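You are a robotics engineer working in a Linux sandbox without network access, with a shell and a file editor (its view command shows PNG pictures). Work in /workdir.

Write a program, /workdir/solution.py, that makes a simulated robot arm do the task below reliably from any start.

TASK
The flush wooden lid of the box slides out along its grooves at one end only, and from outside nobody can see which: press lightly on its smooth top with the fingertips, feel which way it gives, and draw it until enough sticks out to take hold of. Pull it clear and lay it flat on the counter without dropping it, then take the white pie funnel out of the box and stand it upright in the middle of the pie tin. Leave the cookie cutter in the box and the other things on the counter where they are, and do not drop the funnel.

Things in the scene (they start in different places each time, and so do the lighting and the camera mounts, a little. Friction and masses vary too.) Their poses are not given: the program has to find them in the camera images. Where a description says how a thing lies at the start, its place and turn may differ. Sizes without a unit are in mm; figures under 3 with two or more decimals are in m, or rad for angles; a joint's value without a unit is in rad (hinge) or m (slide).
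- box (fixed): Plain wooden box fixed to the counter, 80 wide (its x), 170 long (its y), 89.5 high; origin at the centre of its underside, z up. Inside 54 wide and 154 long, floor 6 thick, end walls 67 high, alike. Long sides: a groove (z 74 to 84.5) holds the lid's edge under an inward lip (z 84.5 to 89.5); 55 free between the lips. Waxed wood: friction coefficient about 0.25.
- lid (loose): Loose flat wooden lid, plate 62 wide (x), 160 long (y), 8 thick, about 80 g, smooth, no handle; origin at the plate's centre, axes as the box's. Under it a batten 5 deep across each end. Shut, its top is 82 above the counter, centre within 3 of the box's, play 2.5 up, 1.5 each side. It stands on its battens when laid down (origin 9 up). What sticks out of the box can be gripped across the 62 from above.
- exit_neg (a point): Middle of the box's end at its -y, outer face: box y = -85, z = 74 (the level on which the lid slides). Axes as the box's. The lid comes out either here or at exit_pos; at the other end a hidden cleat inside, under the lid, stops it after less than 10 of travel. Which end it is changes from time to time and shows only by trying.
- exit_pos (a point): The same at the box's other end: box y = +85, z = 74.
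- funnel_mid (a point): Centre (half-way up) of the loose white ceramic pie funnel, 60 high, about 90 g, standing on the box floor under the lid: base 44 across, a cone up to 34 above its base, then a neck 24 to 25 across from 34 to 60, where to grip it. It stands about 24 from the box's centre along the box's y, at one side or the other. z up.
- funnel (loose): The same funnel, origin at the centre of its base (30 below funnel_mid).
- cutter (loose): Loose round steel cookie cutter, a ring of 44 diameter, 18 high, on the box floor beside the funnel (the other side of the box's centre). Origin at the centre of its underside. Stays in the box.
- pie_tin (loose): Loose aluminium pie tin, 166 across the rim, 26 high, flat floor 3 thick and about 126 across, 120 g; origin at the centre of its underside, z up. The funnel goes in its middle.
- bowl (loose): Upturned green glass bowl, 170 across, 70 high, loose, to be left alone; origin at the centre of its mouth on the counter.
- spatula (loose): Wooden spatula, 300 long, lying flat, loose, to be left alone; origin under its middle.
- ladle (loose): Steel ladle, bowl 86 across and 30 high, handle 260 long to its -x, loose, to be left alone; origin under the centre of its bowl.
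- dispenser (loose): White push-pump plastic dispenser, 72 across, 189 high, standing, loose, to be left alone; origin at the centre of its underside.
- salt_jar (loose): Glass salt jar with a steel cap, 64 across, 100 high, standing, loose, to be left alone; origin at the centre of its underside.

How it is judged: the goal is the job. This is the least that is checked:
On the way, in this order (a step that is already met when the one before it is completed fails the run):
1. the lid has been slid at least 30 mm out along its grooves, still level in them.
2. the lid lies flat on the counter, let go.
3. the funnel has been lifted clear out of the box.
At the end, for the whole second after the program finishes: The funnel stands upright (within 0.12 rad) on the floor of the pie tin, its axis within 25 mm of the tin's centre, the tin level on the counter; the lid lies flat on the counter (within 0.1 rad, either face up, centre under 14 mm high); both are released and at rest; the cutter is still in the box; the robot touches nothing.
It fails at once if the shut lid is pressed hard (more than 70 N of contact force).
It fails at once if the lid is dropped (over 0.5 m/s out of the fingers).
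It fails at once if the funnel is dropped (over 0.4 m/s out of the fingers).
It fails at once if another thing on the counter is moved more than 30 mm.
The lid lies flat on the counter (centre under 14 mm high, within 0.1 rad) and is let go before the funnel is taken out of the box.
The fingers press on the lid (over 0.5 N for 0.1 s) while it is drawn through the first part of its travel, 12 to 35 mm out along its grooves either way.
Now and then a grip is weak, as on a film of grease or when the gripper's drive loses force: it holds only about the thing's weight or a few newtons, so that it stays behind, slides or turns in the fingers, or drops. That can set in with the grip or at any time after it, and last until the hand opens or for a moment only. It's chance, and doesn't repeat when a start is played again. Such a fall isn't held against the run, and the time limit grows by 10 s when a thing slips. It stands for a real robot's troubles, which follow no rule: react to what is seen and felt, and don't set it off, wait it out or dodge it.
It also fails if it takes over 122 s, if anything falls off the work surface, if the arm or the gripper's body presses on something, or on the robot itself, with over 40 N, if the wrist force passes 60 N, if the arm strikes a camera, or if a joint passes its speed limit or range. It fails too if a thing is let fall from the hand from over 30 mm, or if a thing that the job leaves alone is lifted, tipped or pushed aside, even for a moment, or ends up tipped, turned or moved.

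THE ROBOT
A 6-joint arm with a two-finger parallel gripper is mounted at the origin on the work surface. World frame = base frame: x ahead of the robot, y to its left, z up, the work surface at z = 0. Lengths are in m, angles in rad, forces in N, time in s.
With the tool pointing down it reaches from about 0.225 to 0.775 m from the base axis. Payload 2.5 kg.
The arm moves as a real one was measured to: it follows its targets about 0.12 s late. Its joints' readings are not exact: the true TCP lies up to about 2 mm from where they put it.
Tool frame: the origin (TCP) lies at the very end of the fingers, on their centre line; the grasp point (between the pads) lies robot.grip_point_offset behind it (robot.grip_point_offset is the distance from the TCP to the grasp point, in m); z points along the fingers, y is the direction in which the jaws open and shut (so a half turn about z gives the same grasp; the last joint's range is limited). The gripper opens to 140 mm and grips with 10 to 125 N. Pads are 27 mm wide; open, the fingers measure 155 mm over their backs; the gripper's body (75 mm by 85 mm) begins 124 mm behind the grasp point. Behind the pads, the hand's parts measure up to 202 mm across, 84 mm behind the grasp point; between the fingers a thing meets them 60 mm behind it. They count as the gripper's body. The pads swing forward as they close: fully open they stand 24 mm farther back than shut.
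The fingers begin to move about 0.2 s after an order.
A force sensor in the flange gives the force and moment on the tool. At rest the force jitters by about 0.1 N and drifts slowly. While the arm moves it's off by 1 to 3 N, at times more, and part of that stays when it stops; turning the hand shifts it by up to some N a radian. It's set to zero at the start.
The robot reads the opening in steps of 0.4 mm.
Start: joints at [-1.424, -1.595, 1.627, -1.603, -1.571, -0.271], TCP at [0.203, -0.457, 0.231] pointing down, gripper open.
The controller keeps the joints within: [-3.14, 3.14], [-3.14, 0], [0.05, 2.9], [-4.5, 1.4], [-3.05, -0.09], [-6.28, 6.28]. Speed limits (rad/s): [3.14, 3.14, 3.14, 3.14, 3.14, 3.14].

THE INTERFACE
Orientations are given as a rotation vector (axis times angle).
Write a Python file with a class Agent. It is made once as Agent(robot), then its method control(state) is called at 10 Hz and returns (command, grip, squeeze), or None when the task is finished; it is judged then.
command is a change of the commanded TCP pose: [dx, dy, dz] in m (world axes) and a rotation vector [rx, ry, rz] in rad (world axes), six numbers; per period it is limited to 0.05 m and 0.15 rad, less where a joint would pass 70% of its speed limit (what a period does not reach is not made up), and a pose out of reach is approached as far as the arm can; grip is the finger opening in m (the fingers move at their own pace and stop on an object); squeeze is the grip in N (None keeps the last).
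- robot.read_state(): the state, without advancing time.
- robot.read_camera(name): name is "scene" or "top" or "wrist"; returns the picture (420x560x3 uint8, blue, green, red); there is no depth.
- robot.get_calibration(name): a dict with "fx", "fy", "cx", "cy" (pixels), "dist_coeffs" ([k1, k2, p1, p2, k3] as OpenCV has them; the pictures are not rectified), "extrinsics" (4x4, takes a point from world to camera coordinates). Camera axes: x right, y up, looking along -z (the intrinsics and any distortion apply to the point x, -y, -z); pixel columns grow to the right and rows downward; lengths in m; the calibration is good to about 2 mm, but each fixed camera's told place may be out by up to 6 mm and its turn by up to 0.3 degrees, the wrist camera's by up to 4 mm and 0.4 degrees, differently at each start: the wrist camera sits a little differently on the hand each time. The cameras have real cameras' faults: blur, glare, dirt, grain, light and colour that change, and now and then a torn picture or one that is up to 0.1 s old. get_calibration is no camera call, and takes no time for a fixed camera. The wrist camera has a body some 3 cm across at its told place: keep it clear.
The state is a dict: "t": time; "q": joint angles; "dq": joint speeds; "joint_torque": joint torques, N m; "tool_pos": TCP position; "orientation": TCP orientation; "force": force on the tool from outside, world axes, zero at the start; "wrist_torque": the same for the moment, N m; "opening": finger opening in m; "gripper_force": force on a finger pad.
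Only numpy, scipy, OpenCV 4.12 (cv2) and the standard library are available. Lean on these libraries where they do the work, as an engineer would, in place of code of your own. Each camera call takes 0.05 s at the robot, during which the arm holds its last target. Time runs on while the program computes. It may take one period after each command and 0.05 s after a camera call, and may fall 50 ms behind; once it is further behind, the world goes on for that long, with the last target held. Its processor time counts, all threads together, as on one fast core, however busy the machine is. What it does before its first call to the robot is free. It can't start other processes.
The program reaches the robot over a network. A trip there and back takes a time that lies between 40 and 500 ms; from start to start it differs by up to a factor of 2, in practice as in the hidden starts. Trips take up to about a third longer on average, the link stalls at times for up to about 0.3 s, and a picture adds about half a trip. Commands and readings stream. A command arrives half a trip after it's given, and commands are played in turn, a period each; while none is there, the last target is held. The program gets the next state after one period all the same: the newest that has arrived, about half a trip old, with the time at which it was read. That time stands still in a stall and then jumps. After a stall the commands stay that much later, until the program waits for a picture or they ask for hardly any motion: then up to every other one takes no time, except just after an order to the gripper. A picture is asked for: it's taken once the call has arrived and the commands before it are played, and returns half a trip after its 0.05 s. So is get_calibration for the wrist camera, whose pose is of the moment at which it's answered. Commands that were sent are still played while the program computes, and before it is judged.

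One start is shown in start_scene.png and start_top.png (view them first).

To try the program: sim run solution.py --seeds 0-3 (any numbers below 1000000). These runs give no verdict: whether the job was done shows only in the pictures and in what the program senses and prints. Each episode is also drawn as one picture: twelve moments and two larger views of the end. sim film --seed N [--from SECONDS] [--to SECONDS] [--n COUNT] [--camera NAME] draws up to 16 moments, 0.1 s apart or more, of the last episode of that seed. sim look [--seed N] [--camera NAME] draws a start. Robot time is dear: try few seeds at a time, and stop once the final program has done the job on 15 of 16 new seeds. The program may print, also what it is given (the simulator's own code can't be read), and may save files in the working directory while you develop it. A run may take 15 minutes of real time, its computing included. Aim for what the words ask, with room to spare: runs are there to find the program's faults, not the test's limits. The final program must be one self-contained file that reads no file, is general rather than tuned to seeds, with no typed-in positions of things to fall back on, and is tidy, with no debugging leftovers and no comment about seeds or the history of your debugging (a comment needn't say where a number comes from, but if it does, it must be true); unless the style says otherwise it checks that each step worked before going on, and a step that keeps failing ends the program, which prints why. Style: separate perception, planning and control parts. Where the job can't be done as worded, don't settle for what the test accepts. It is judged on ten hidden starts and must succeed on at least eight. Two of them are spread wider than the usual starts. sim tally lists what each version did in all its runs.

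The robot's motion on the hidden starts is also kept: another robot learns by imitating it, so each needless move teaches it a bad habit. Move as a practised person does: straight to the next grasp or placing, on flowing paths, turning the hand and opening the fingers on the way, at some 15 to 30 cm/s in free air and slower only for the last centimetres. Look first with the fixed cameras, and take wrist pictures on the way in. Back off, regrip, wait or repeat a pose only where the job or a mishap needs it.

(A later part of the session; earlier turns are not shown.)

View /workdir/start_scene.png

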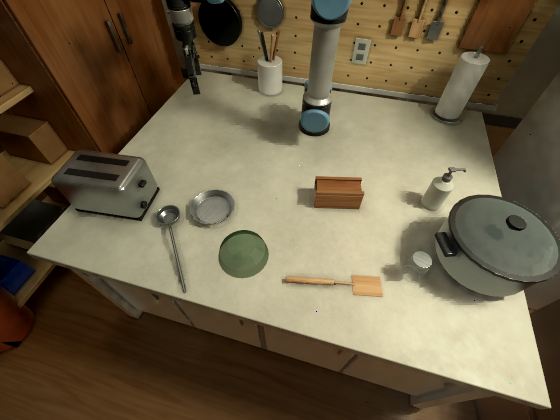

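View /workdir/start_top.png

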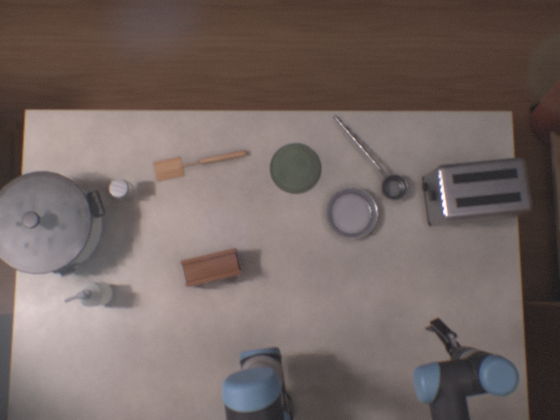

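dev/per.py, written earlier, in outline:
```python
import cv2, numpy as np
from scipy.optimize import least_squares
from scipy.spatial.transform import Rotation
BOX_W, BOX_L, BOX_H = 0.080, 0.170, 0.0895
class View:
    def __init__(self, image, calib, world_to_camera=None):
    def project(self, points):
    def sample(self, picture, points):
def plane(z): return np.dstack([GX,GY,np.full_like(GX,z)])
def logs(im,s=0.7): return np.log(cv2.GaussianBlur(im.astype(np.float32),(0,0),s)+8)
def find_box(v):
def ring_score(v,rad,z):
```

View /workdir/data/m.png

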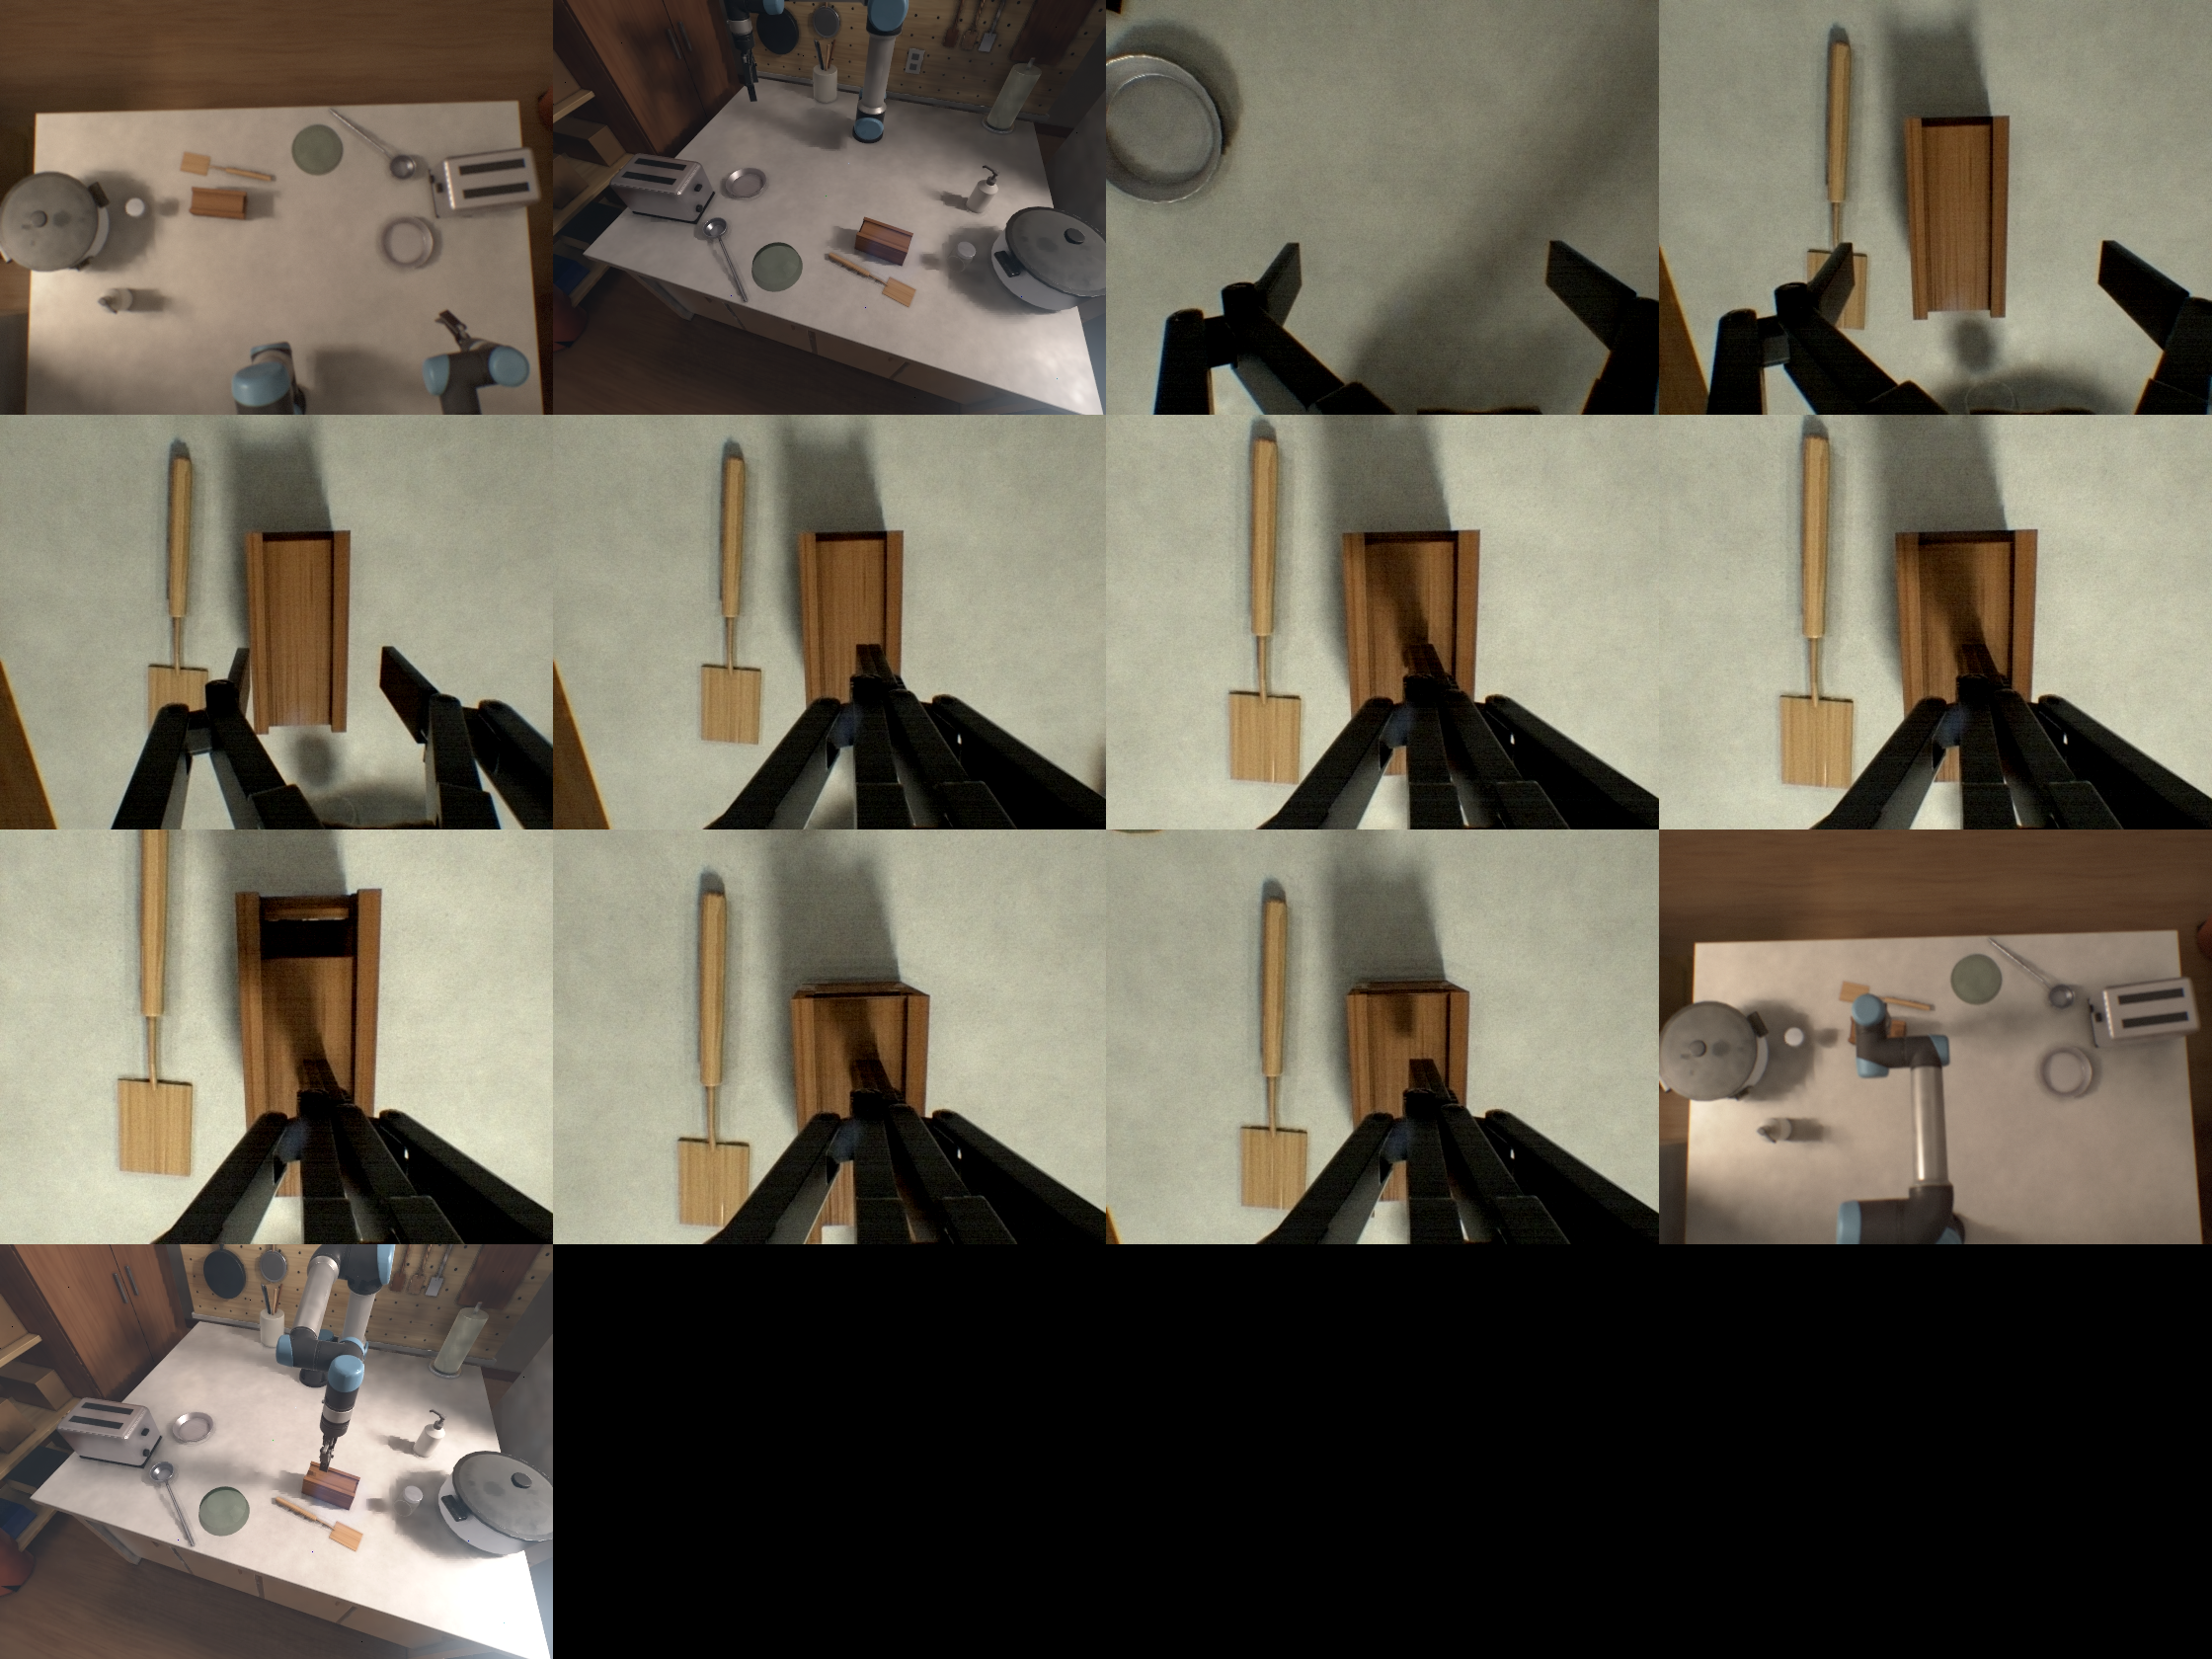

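```bash
cd /workdir; cat > dev/g1.py <<'E'
import sys; sys.path.insert(0,'dev')
from per import *
import pickle
np.set_printoptions(precision=4,suppress=True)
log,pics=pickle.load(open('data/e0.pkl','rb'))
def T(s):
    T=np.eye(4);T[:3,:3]=Rotation.from_rotvec(s['orientation']).as_matrix();T[:3,3]=s['tool_pos'];return T
out=[]
for n,im,c,s in pics:
    if n=='wrist':
        M=np.linalg.inv(T(s))@np.linalg.inv(c['extrinsics']); print(s['t'],M[:3,3],M[0,:3],s['opening'])
for i,zz in ((2,-.024),(4,-.0062),(5,0)):
    n,im,c,s=pics[i]; v=View(im,c,c['extrinsics']@T(s)); o=s['opening']/2
    big=cv2.resize(((im/255.)**.6*255).astype(np.uint8),None,fx=4,fy=4,interpolation=cv2.INTER_CUBIC)
    for sg in (-1,1):
        P=v.project([[.0135,sg*(o+.0075),zz],[.0135,sg*o,zz],[-.0135,sg*o,zz]]); print(P)
        cv2.polylines(big,[((P+.5)*4-.5).round().astype(np.int32)],False,(0,255,0))
    out.append(big[880:1240,600:2000])
v=View(*pics[0][1:3]);w=View(*pics[1][1:3])
X,Y=np.meshgrid(np.arange(.75,.45,-.001),np.arange(.6,.05,-.001),indexing='ij')
o=np.hstack([k.sample(k.image,np.dstack([X,Y,X*0+.095])) for k in (v,w)])
out.append(cv2.copyMakeBorder(o,0,0,0,1400-o.shape[1],0))
cv2.imwrite('data/m.png',np.vstack(out))
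E
python3 dev/g1.py
```

View /workdir/data/m.png

```text
1.4167 [ 0.0785 -0.0242 -0.2243] [0.0004 0.9722 0.2343] 0.139875
5.7167 [ 0.0785 -0.0242 -0.2243] [0.0004 0.9722 0.2343] 0.139875
7.7667 [ 0.0785 -0.0242 -0.2243] [0.0003 0.9722 0.2343] 0.079822
9.8583 [ 0.0785 -0.0242 -0.2243] [0.0003 0.9722 0.2343] 0.0
12.2417 [ 0.0785 -0.0242 -0.2243] [0.0003 0.9722 0.2343] 0.0
18.6333 [ 0.0785 -0.0242 -0.2243] [0.0003 0.9722 0.2343] 0.0
21.4833 [ 0.0785 -0.0242 -0.2243] [0.0003 0.9722 0.2343] 0.0
25.8417 [ 0.0785 -0.0242 -0.2243] [0.0003 0.9722 0.2343] -0.0
28.2083 [ 0.0785 -0.0242 -0.2243] [0.0003 0.9722 0.2343] -0.0
[[183.7684 238.6863]
 [197.1593 238.7201]
 [199.6908 283.6749]]
[[460.4778 238.5415]
 [447.3411 238.5758]
 [442.2741 283.2383]]
[[240.731  229.6179]
 [253.2108 229.6287]
 [253.9492 271.6433]]
[[397.9987 229.5539]
 [385.6928 229.5725]
 [382.69   271.4192]]
[[306.4939 226.7547]
 [318.6511 226.7521]
 [317.5524 267.7866]]
[[330.7927 226.7473]
 [318.6511 226.7521]
 [317.5524 267.7866]]
```

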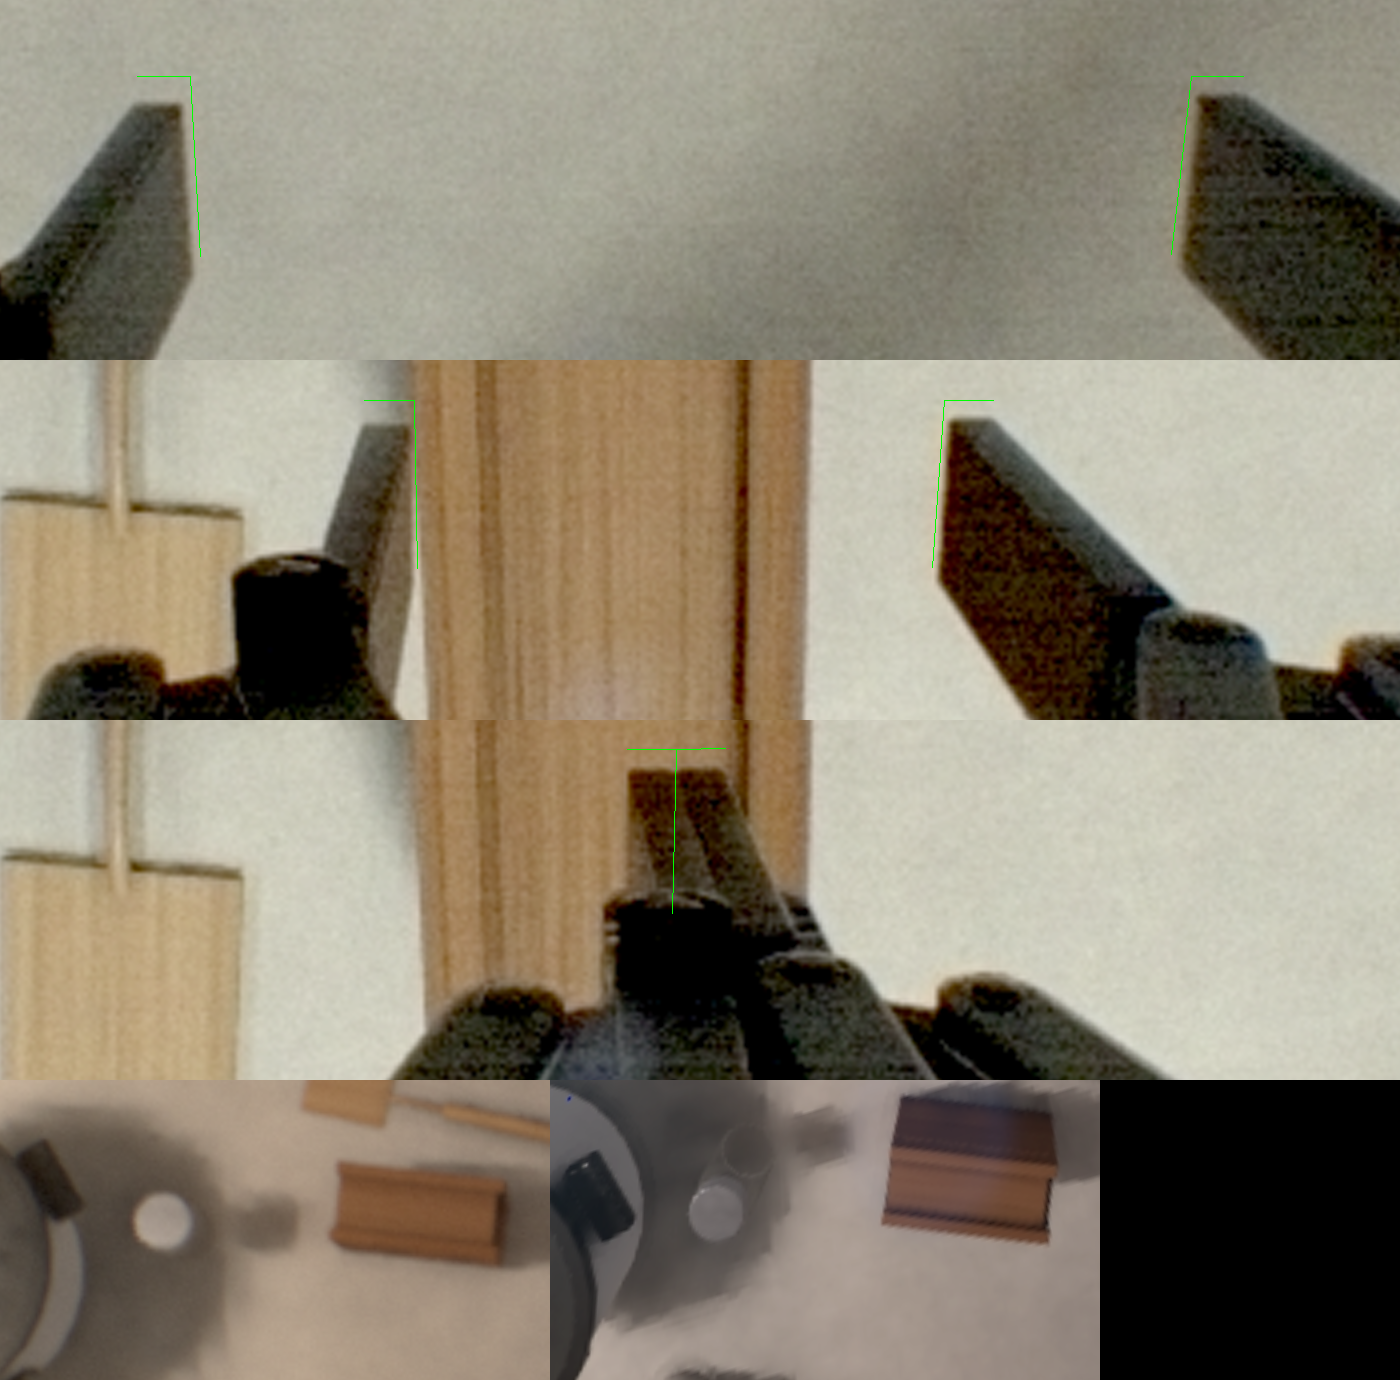

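```bash
cd /workdir; cat > solution.py <<'E'
"""Slide the lid off the box, lay it on the counter, and stand the pie funnel in the pie tin.

Perception turns pictures into poses, planning turns poses into paths and places, and control
streams the paths to the arm and checks every step.  Units are m, rad, N and s.
"""
from dataclasses import dataclass

import cv2
import numpy as np
from scipy import ndimage
from scipy.optimize import least_squares
from scipy.spatial.transform import Rotation

cv2.setNumThreads(1)

UP = np.array([0.0, 0.0, 1.0])
PERIOD = 0.1

BOX_W, BOX_L, BOX_H, BOX_FLOOR = 0.080, 0.170, 0.0895, 0.006
LID_W, LID_L, LID_T = 0.062, 0.160, 0.008
LID_TOP = 0.082                  # top of the lid in its grooves
LID_TOP_LAID = 0.013             # top of the lid standing on the counter
FUNNEL_H, FUNNEL_CONE_H, FUNNEL_BASE_R, FUNNEL_NECK_R = 0.060, 0.034, 0.022, 0.012
TIN_R, TIN_H, TIN_FLOOR_R, TIN_FLOOR = 0.083, 0.026, 0.063, 0.003
PAD_W, PAD_T, FULL_OPENING, PAD_SWING = 0.027, 0.0075, 0.140, 0.024


class TaskFailed(Exception):
    """A step kept failing; the message says which."""


@dataclass
class Frame:
    """A place and a turn on the counter."""
    x: float
    y: float
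    yaw: float

    @property
    def axes(self):
        return Rotation.from_rotvec(self.yaw * UP).as_matrix()

    def to_world(self, local):
        return np.asarray(local, float) @ self.axes.T + [self.x, self.y, 0.0]

    def to_local(self, world):
        return (np.asarray(world, float) - [self.x, self.y, 0.0]) @ self.axes


def pose_matrix(position, rotation):
    matrix = np.eye(4)
    matrix[:3, :3], matrix[:3, 3] = rotation.as_matrix(), position
    return matrix


def pad_setback(opening):
    """How far the fingertips stand behind the TCP at this opening."""
    return PAD_SWING * (opening / FULL_OPENING) ** 2.4


# ------------------------------------------------------------------------------------------------
# Perception
# ------------------------------------------------------------------------------------------------

class View:
    """A picture with the calibration and the pose (camera to world) of the camera that took it."""

    def __init__(self, image, calibration, pose):
        self.image, self.calibration, self.pose = image, calibration, pose
        self.smooth = cv2.GaussianBlur(image.astype(np.float32), (0, 0), 0.8)
        blue, green, red = cv2.split(np.log(self.smooth + 8.0))
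        self.light = (blue + green + red) / 3
        self.redness, self.warmth = red - green, red - blue
        self.greenness = green - (red + blue) / 2

    def project(self, points):
        c = self.calibration
        seen = (np.asarray(points, float) - self.pose[:3, 3]) @ self.pose[:3, :3] * [1, -1, -1]
        xy = seen[..., :2] / np.maximum(seen[..., 2:], 1e-3)
        r2 = np.minimum((xy ** 2).sum(-1, keepdims=True), 2.0)
        k1, k2, _, _, k3 = c["dist_coeffs"]
        return xy * (1 + r2 * (k1 + r2 * (k2 + r2 * k3))) * [c["fx"], c["fy"]] + [c["cx"], c["cy"]]

    def sample(self, channel, points):
        """Values of a channel at a two-dimensional array of world points."""
        pixels = self.project(points).astype(np.float32)
        return cv2.remap(channel, pixels, None, cv2.INTER_LINEAR, borderMode=cv2.BORDER_REPLICATE)


class Grid:
    """A regular raster on the counter, in the axes of a frame."""

    def __init__(self, x_range, y_range, cell, frame=Frame(0.0, 0.0, 0.0)):
        self.cell, self.frame = cell, frame
        self.x, self.y = np.meshgrid(np.arange(*x_range, cell), np.arange(*y_range, cell), indexing="ij")

    def points(self, height):
        return self.frame.to_world(np.dstack([self.x, self.y, np.full_like(self.x, height)]))

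    def peak(self, score):
        best = score.argmax()
        return self.frame.to_world([self.x.flat[best], self.y.flat[best], 0.0]), float(score.flat[best])


def kernel_coordinates(radius, cell):
    steps = np.arange(-int(radius / cell), int(radius / cell) + 1) * cell
    return np.meshgrid(steps, steps, indexing="ij")


def correlate(raster, kernel):
    return cv2.filter2D(raster.astype(np.float32), -1, kernel.astype(np.float32))


def work_area(cell):
    """A raster of the counter in front of the robot, and the cells that the arm can work at."""
    grid = Grid((0.10, 0.90), (-0.70, 0.70), cell)
    reach = np.hypot(grid.x, grid.y)
    return grid, (reach > 0.24) & (reach < 0.82) & (grid.x > 0.15) & (grid.x < 0.80)


def find_red_rectangle(view, width, length, height, ignore=None):
    """Frame and contrast of the best matching rectangle of red wood at this height."""
    grid, inside = work_area(0.005)
    red = view.sample(view.redness, grid.points(height))
    red = np.clip(red - np.median(red[inside]), 0.0, 0.4)
    if ignore is not None:
        red[ignore(grid.points(0.0))] = 0.0
    x, y = kernel_coordinates(0.12, grid.cell)
    best = (None, -np.inf)
    for yaw in np.arange(-np.pi / 2, np.pi / 2, np.pi / 36):
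        outside = np.maximum(abs(x * np.cos(yaw) + y * np.sin(yaw)) - width / 2,
                             abs(y * np.cos(yaw) - x * np.sin(yaw)) - length / 2)
        body = np.clip(0.5 - outside / grid.cell, 0, 1)
        margin = np.clip(0.5 - (outside - 0.018) / grid.cell, 0, 1) - body
        place, score = grid.peak(correlate(red, body / body.sum() - margin / margin.sum()) * inside)
        if score > best[1]:
            best = (Frame(place[0], place[1], yaw), score)
    return best


def ring_evidence(view, grid, radius, height):
    """For each cell, how well the picture's edges follow a level circle around it (up to 1)."""
    light = view.sample(view.light, grid.points(height))
    gx, gy = cv2.Sobel(light, -1, 0, 1) / 8, cv2.Sobel(light, -1, 1, 0) / 8
    energy = gx ** 2 + gy ** 2
    energy += max(0.012, 2 * np.sqrt(np.median(energy))) ** 2
    x, y = kernel_coordinates(radius + 3 * grid.cell, grid.cell)
    r = np.hypot(x, y) + 1e-9
    ring = np.exp(-0.5 * ((r - radius) / grid.cell) ** 2)
    ring /= ring.sum() * r ** 2
    return (correlate((gx ** 2 - gy ** 2) / energy, ring * (x * x - y * y))
            + correlate(2 * gx * gy / energy, ring * 2 * x * y))


def find_tin(top, scene):
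    """Centre of the pie tin: a rim and a floor circle, seen by both cameras, and not green."""
    grid, inside = work_area(0.003)
    from_top, from_side = ((ring_evidence(view, grid, TIN_FLOOR_R, TIN_FLOOR)
                            + ring_evidence(view, grid, TIN_R - 0.002, TIN_H)) / 2 for view in (top, scene))
    green = cv2.blur(top.sample(top.greenness - top.redness / 2, grid.points(TIN_H)), (25, 25))
    green = np.clip(green - np.median(green[inside]), 0, None)
    return grid.peak((from_top + ndimage.maximum_filter(from_side, 15) - 3 * green) / 2 * inside)


def edge_offsets(view, channel, centres, along, normals, search):
    """Where the channel falls most steeply along each normal: offsets from the centres, and slopes.

    `along` is half of the stretch of edge that each measurement averages over.
    """
    step = 0.00025
    offsets = np.arange(-search, search + step / 2, step)
    profiles = np.mean([view.sample(channel, (centres + k * along)[:, None] + offsets[:, None] * normals[:, None])
                        for k in np.linspace(-1, 1, 7)], axis=0)
    fall = -ndimage.gaussian_filter1d(profiles, 2.0, axis=1, order=1, mode="nearest") / step
    return offsets[fall.argmax(1)], fall.max(1)


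def fit_outline(points, normals, offsets, prior):
    """Shift (x, y), turn and growth about the origin that explain an outline's offsets in a plane.

    Also returns which of the offsets agree with the fit.
    """
    jacobian = np.c_[normals[:, :2], np.cross(points, normals)[:, 2], (points * normals)[:, :2].sum(1)]
    fit = np.zeros(4)
    for loss, noise in (("soft_l1", 0.0005), ("cauchy", 0.0004)):
        fit = least_squares(lambda p: np.r_[(jacobian @ p - offsets) / noise, p / prior], fit,
                            loss=loss, x_scale=prior).x
    return fit, abs(jacobian @ fit - offsets) < 0.001


def calibrate_mount(view, tool, opening):
    """The wrist camera's pose on the hand, corrected by where it sees the open fingertips."""
    mount = np.linalg.inv(tool) @ view.pose
    tip = -pad_setback(opening)
    rows = []
    for side in (-1, 1):
        rows += [([x, side * opening / 2, tip], [0.002, 0, 0], [0, -side, 0]) for x in (-0.006, -0.002, 0.002, 0.005)]
        rows += [([PAD_W / 2, side * (opening / 2 + y), tip], [0, 0.001, 0], [1, 0, 0]) for y in (0.002, 0.0035, 0.005)]
    points, along, normals = (np.array(column, float) for column in zip(*rows))
    axes, dark = tool[:3, :3].T, -np.sqrt(view.smooth[..., 1])
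    shift = np.zeros(3)
    for search in (0.007, 0.003):
        offsets, _ = edge_offsets(view, dark, (points + shift) @ axes + tool[:3, 3], along @ axes,
                                  normals @ axes, search)
        offsets += normals @ shift
        shift[:2] = np.median(offsets[normals[:, 0] > 0]), np.mean(
            [side * np.median(offsets[normals[:, 1] == side]) for side in (-1, 1)])
    (dx, dy, turn, growth), agree = fit_outline(points - mount[:3, 3], normals, offsets,
                                                np.array([0.005, 0.005, 0.008, 0.02]))
    if agree.mean() < 0.75:
        return None
    corrected = mount.copy()
    corrected[:3, :3] = Rotation.from_rotvec(-turn * UP).as_matrix() @ mount[:3, :3]
    corrected[:3, 3] += [-dx, -dy, growth * (tip - mount[2, 3])]
    return corrected


def refine_box(view, box):
    """The box's frame from the outline of its two lips in a wrist picture, or None."""
    rows = []
    for side in (-1, 1):
        rows += [([side * BOX_W / 2, y, BOX_H], [0, 0.005, 0], [side, 0, 0]) for y in np.linspace(-0.066, 0.066, 12)]
        rows += [([x, side * BOX_L / 2, BOX_H], [0.0015, 0, 0], [0, side, 0]) for x in (-0.0355, -0.0325, 0.0325, 0.0355)]
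    points, along, normals = (np.array(column, float) for column in zip(*rows))
    for search in (0.022, 0.012, 0.004):
        offsets, slopes = edge_offsets(view, view.warmth, box.to_world(points), along @ box.axes.T,
                                       normals @ box.axes.T, search)
        (dx, dy, turn, _), agree = fit_outline(points, normals, offsets, np.array([0.03, 0.03, 0.2, 0.005]))
        box = Frame(*box.to_world([dx, dy, 0])[:2], box.yaw + turn)
    ends = normals[:, 1] != 0
    return box if agree[~ends].mean() > 0.7 and agree[ends].mean() > 0.3 else None


#MOREPERCEPTION

# ------------------------------------------------------------------------------------------------
# Planning
# ------------------------------------------------------------------------------------------------

FREE_SPEED, CARRY_SPEED, ACCELERATION, TURN_RATE = 0.30, 0.22, 0.7, 1.35


@dataclass
class Leg:
    """A straight stretch of a path, rounded into the next one over the distance `blend`."""
    goal: np.ndarray
    speed: float
    blend: float = 0.02


def hand_down(yaw):
    """The hand pointing down, jaws along the x axis of a frame with this yaw, camera at its -y."""
    return Rotation.from_rotvec(yaw * UP) * Rotation.from_matrix([[0, -1, 0], [-1, 0, 0], [0, 0, -1]])


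def plan_path(start, orientation, legs, final_orientation=None, turn_legs=None, initial_speed=0.0):
    """Poses, one per period, along the legs; the hand turns during the first `turn_legs` of them."""
    corners = [np.asarray(start, float)] + [np.asarray(leg.goal, float) for leg in legs]
    points, limits, owner = [corners[0]], [legs[0].speed], [0]
    u = np.linspace(0, 1, 41)[1:, None]
    for i, leg in enumerate(legs):
        corner = corners[i + 1]
        if i + 1 == len(legs):
            piece, speeds = points[-1] + u * (corner - points[-1]), np.full(len(u), leg.speed)
        else:
            back, ahead = points[-1] - corner, corners[i + 2] - corner
            enter = corner + back * min(0.9, leg.blend / (np.linalg.norm(back) + 1e-9))
            leave = corner + ahead * min(0.6, leg.blend / (np.linalg.norm(ahead) + 1e-9))
            piece = np.r_[points[-1] + u * (enter - points[-1]),
                          (1 - u) ** 2 * enter + 2 * u * (1 - u) * corner + u ** 2 * leave]
            speeds = np.r_[np.full(len(u), leg.speed), np.linspace(leg.speed, legs[i + 1].speed, len(u))]
        points += list(piece)
        limits += list(speeds)
        owner += [i] * len(piece)
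    points, speed = np.array(points), np.array(limits)
    ds = np.linalg.norm(np.diff(points, axis=0), axis=1) + 1e-9
    bend = np.linalg.norm(np.diff(np.diff(points, axis=0) / ds[:, None], axis=0), axis=1) / ds[1:]
    speed[1:-1] = np.minimum(speed[1:-1], np.sqrt(ACCELERATION / (bend + 1e-9)).clip(0.01))
    speed[0], speed[-1] = initial_speed, 0.0
    for i in range(1, len(speed)):
        speed[i] = min(speed[i], np.sqrt(speed[i - 1] ** 2 + 2 * ACCELERATION * ds[i - 1]))
    for i in range(len(speed) - 2, -1, -1):
        speed[i] = min(speed[i], np.sqrt(speed[i + 1] ** 2 + 2 * ACCELERATION * ds[i]))
    durations = 2 * ds / (speed[1:] + speed[:-1])

    turn = np.zeros(3) if final_orientation is None else (final_orientation * orientation.inv()).as_rotvec()
    turning = np.array(owner[1:]) < (turn_legs or len(legs))
    durations[turning] *= max(1.0, 1.5 * np.linalg.norm(turn) / TURN_RATE / durations[turning].sum())
    times = np.r_[0, np.cumsum(durations)]
    ticks = np.linspace(0, times[-1], max(1, int(np.ceil(times[-1] / PERIOD))) + 1)[1:]
    share = np.clip(ticks / durations[turning].sum(), 0, 1)
    positions = np.transpose([np.interp(ticks, times, axis) for axis in points.T])
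    return [(position, Rotation.from_rotvec(turn * s * s * (3 - 2 * s)) * orientation)
            for position, s in zip(positions, share)]


#MOREPLANNING

# ------------------------------------------------------------------------------------------------
# Control
# ------------------------------------------------------------------------------------------------

class Arm:
    """Keeps the commanded pose and grip.  Its motions are generators that yield once per period."""

    def __init__(self, robot, state):
        self.robot, self.state = robot, state
        self.position = np.array(state["tool_pos"], float)
        self.orientation = Rotation.from_rotvec(state["orientation"])
        self.grip, self.squeeze = FULL_OPENING, 25.0
        self.calibrations = {name: robot.get_calibration(name) for name in ("top", "scene", "wrist")}
        self.mount = np.linalg.inv(self.calibrations["wrist"]["extrinsics"] @ self.measured_pose())

    def measured_pose(self):
        return pose_matrix(self.state["tool_pos"], Rotation.from_rotvec(self.state["orientation"]))

    def look(self, name):
        image = self.robot.read_camera(name)
        self.state = self.robot.read_state()
        calibration = self.calibrations[name]
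        pose = self.measured_pose() @ self.mount if name == "wrist" else np.linalg.inv(calibration["extrinsics"])
        return View(image, calibration, pose)

    def step(self, position, orientation=None):
        orientation = self.orientation if orientation is None else orientation
        command = np.r_[position - self.position, (orientation * self.orientation.inv()).as_rotvec()]
        self.position, self.orientation = np.array(position, float), orientation
        self.state = yield command, self.grip, self.squeeze

    def hold(self, duration):
        for _ in range(round(duration / PERIOD)):
            yield from self.step(self.position)

    def wait_until(self, condition, timeout):
        for _ in range(round(timeout / PERIOD)):
            if condition():
                return True
            yield from self.step(self.position)
        return condition()

    def move(self, legs, stop=lambda: False, **options):
        """Follows the legs; returns False if `stop` cut the motion short."""
        for position, orientation in plan_path(self.position, self.orientation, legs, **options):
            if stop():
                return False
            yield from self.step(position, orientation)
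        return True

    def has_arrived(self, tolerance=0.001):
        return np.linalg.norm(self.state["tool_pos"] - self.position) < tolerance

#TASK

class Agent:
    def __init__(self, robot):
        self.robot, self.steps = robot, None

    def control(self, state):
        try:
            if self.steps is None:
                self.steps = Job(Arm(self.robot, state)).run()
                return next(self.steps)
            return self.steps.send(state)
        except StopIteration:
            print("Done: the lid lies on the counter and the funnel stands in the tin.")
        except TaskFailed as reason:
            print(f"Stopped: {reason}")
        return None
E
cat > dev/task1.py <<'E'
class Job:
    def __init__(s,arm): s.arm=arm
    def run(s):
        a=s.arm
        top,scene=a.look('top'),a.look('scene')
        box,sc=find_red_rectangle(top,BOX_W,BOX_L,0.08); tin,ts=find_tin(top,scene); print(box,sc,tin,ts)
        yield from a.move([Leg(box.to_world([0,0,0.15]),FREE_SPEED)],final_orientation=hand_down(box.yaw))
        yield from a.hold(.3)
        v=a.look('wrist'); m=calibrate_mount(v,a.measured_pose(),a.state['opening']); print('mount',m[:3,3]-a.mount[:3,3]); a.mount=m
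        v.pose=a.measured_pose()@m; b=refine_box(v,box); print(b); tin+=[b.x-box.x,b.y-box.y,0]; box=b
        a.grip=0
        yield from a.move([Leg(box.to_world([0,0,0.096]),.12,.005),Leg(box.to_world([0,0,0.083]),.03)],final_orientation=hand_down(box.yaw))
        t0=a.state['wrist_torque'].copy()
        while a.state['gripper_force']<2.5:
            p=a.position.copy(); p[2]=min(p[2],a.state['tool_pos'][2]-0.0009); yield from a.step(p)
        dz=a.state['tool_pos'][2]-LID_TOP; print('dz',dz)
        ay=box.axes[:,1]; r=[]
        while box.to_local(a.state['tool_pos'])[1]<0.013:
            yield from a.step(a.position+ay*0.002)
            r.append((box.to_local(a.state['tool_pos'])[1]*1e3,((a.state['wrist_torque']-t0)@box.axes[:,0])/-.31/2/a.state['gripper_force'],a.state['gripper_force']*2))
        print(np.round(r,2).T)
        r=np.array(r); e=1 if r[-1,1]<0.39 else -1; y=box.to_local(a.position)[1]
        yield from a.move([Leg(a.position+ay*(0.076-y if e>0 else -0.082),.07)])
        g=e*0.103
        yield from a.move([Leg(a.position+UP*0.012,.1)])
        a.grip=0.084
        yield from a.move([Leg(box.to_world([0,g,0.1]),.1)]); yield from a.hold(.3); a.look('wrist')
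        z=0.073+dz-pad_setback(LID_W)
        yield from a.move([Leg(box.to_world([0,g,z]),.1)])
        a.grip=0.04
        yield from a.hold(1.2)
        yield from a.move([Leg(box.to_world([0,g+e*0.095,z+0.001]),.1)]); yield from a.hold(.3); a.look('wrist')
        yield from a.move([Leg(box.to_world([-.12,g+e*0.095,z+0.001]),.2,.04),Leg(box.to_world([-.12,g+e*0.095,z-0.055]),.15),Leg(box.to_world([-.12,g+e*0.095,z-0.069]),.03)])
        yield from a.hold(.8); a.grip=0.084; yield from a.hold(.4)
        yield from a.move([Leg(a.position+UP*0.13,.25,.06),Leg(box.to_world([-0.03,0,0.14]),.25)],final_orientation=hand_down(box.yaw+np.pi/2))
        yield from a.hold(.3); v=a.look('wrist')
        l=[v.sample(v.smooth[...,0],Grid((-.01,.01),(k*.024-.01,k*.024+.01),.001,box).points(0.06)).mean() for k in (-1,1)]; print(l)
        f=0.024*(1 if l[1]>l[0] else -1); a.grip=0.054
        yield from a.move([Leg(box.to_world([0,f,0.11]),.15),Leg(box.to_world([0,f,0.044+dz]),.12)])
        a.grip=0; yield from a.hold(1.2)
        yield from a.move([Leg(box.to_world([0,f,0.15]),.15)]); yield from a.hold(.3); a.look('wrist')
        yield from a.move([Leg(tin+UP*.12,.2)]); yield from a.hold(.3); a.look('wrist')
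        yield from a.move([Leg(tin+UP*.055,.15),Leg(tin+UP*(.041+dz),.03)]); yield from a.hold(.8)
        a.grip=0.07; yield from a.hold(.5)
        yield from a.move([Leg(tin+UP*.13,.2)]); yield from a.hold(.3); a.look('wrist'); a.look('top'); a.look('scene')
E
cat > dev/wrap.py <<'E'

import pickle as _pk, glob as _gl
_A=Agent
class _Rob:
    def __init__(s,r): s.r=r; s.pics=[]; s.cal={}
    def get_calibration(s,n): s.cal[n]=s.r.get_calibration(n); return s.cal[n]
    def read_state(s): return s.r.read_state()
    def read_camera(s,n):
        im=s.r.read_camera(n); s.pics.append((n,im,s.r.read_state())); return im
class Agent(_A):
    def __init__(s,r): s.rr=_Rob(r); s.log=[]; super().__init__(s.rr)
    def control(s,st):
        try: c=super().control(st)
        except Exception:
            import traceback; print(traceback.format_exc()); c=None
        s.log.append((st,c))
        if not hasattr(s,'fn'): s.fn='/workdir/data/r_%06d.pkl'%int(abs(s.rr.cal['top']['extrinsics'][0,3])*1e8%1e6); print(s.fn)
        if c is None or len(s.log)%50==0: _pk.dump((s.log,s.rr.pics,s.rr.cal),open(s.fn,'wb'))
        return c
E
sed '/^#TASK/r dev/task1.py' solution.py | cat - dev/wrap.py > dev/run.py; sim run dev/run.py --seeds 0-3
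```

```text
seed 0: stopped at 10.52 s: the force at the wrist passed 60 N (10.52 s, 0.21 s of it while the program computed)
  peaks (forces smoothed over 0.04 s; joint_speed as a share of its limit): {'wrist_N': 64.72, 'joint_speed': 0.35}
  printed:
    Frame(x=np.float64(0.5100000000000003), y=np.float64(-0.034999999999999365), yaw=np.float64(-0.17453292519943453)) 0.19580745697021484 [ 0.466 -0.442  0.   ] 0.5559526681900024
    /workdir/data/r_079968.pkl
    mount [0.00240723 0.00024635 0.00356124]
    Frame(x=np.float64(0.5106384624589425), y=np.float64(-0.049184453571100295), yaw=np.float64(-0.23682430430878243))
    dz 0.00027226368105265353
    [[-3.000e-02 -1.000e-02  2.000e-02  5.300e-01  1.990e+00  4.080e+00
       5.930e+00  8.110e+00  1.008e+01  1.207e+01  1.410e+01]
     [-4.000e-02 -4.000e-02 -3.000e-02  3.000e-01  3.200e-01  3.200e-01
       3.200e-01  3.200e-01  3.200e-01  3.300e-01  3.300e-01]
     [ 1.022e+01  1.189e+01  1.243e+01  9.520e+00  9.010e+00  9.000e+00
       9.010e+00  9.020e+00  9.030e+00  9.040e+00  9.040e+00]]
seed 1: stopped at 15.50 s: the force at the wrist passed 60 N (15.5 s, 0.24 s of it while the program computed)
  peaks (forces smoothed over 0.04 s; joint_speed as a share of its limit): {'wrist_N': 60.05, 'joint_speed': 0.24}
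  printed:
    Frame(x=np.float64(0.6050000000000004), y=np.float64(0.0350000000000007), yaw=np.float64(0.26179938779914735)) 0.20825330913066864 [ 0.586 -0.253  0.   ] 0.6863429546356201
    /workdir/data/r_357540.pkl
    mount [0.00177373 0.00346668 0.0032042 ]
    Frame(x=np.float64(0.6140142874397798), y=np.float64(0.023440829923159934), yaw=np.float64(0.23191070642283207))
    dz 0.0005230979028355981
    [[-0.04 -0.05  0.15  1.29  3.18  5.01  6.97  8.76 10.84 12.66 14.82]
     [-0.14 -0.14  0.19  0.34  0.34  0.54  0.53  0.54  0.53  0.53  0.53]
     [ 6.35  8.41  8.62  7.    6.99  6.65  6.68  6.68  6.69  6.69  6.69]]
seed 2: ran (33.57 s, 0.22 s of it while the program computed)
  peaks (forces smoothed over 0.04 s; joint_speed as a share of its limit): {'wrist_N': 8.15, 'joint_speed': 0.32}
  printed:
    Frame(x=np.float64(0.6450000000000005), y=np.float64(0.07500000000000073), yaw=np.float64(-0.17453292519943453)) 0.21489426493644714 [ 0.508 -0.397  0.   ] 0.6537010073661804
    /workdir/data/r_305819.pkl
    mount [ 0.00323033 -0.00018038  0.00186922]
    Frame(x=np.float64(0.6405469701441169), y=np.float64(0.07297279318146715), yaw=np.float64(-0.19233260529202645))
    dz 0.0006167476404487365
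    [[ 0.03  0.04  0.04  0.73  2.23  4.03  6.09  7.91  9.91 11.91 13.92]
     [ 0.02  0.03  0.03  0.25  0.24  0.47  0.46  0.46  0.46  0.46  0.46]
     [ 5.5   6.6   7.96  7.29  7.23  7.44  7.41  7.42  7.43  7.44  7.46]]
    [np.float32(13.471935), np.float32(85.8064)]
    Done: the lid lies on the counter and the funnel stands in the tin.
seed 3: ran (32.19 s, 0.29 s of it while the program computed)
  peaks (forces smoothed over 0.04 s; joint_speed as a share of its limit): {'wrist_N': 12.86, 'joint_speed': 0.33}
  printed:
    Frame(x=np.float64(0.4650000000000003), y=np.float64(0.13000000000000078), yaw=np.float64(-1.7763568394002505e-15)) 0.19899830222129822 [ 0.667 -0.226  0.   ] 0.6859086751937866
    /workdir/data/r_403717.pkl
    mount [0.00012628 0.00105014 0.00427591]
    Frame(x=np.float64(0.46406573448113764), y=np.float64(0.12312477132688303), yaw=np.float64(0.04557839462593126))
    dz 0.00021345645618589537
    [[-1.000e-02 -2.000e-02  1.700e-01  1.070e+00  3.040e+00  4.610e+00
       6.590e+00  8.770e+00  9.750e+00  1.276e+01  1.462e+01]
     [-2.000e-02 -2.000e-02  1.700e-01  2.700e-01  2.700e-01  5.000e-01
       5.000e-01  5.000e-01  5.000e-01  5.000e-01  5.000e-01]
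     [ 1.035e+01  1.231e+01  1.172e+01  9.710e+00  9.620e+00  9.590e+00
       9.580e+00  9.600e+00  9.610e+00  9.640e+00  9.670e+00]]
    [np.float32(7.2575016), np.float32(26.264313)]
    Done: the lid lies on the counter and the funnel stands in the tin.
seed 0 drawn, picture: /workdir/pics/film_6_0.png
seed 1 drawn, picture: /workdir/pics/film_6_1.png
seed 2 drawn, picture: /workdir/pics/film_6_2.png
seed 3 drawn, picture: /workdir/pics/film_6_3.png
4 run
```

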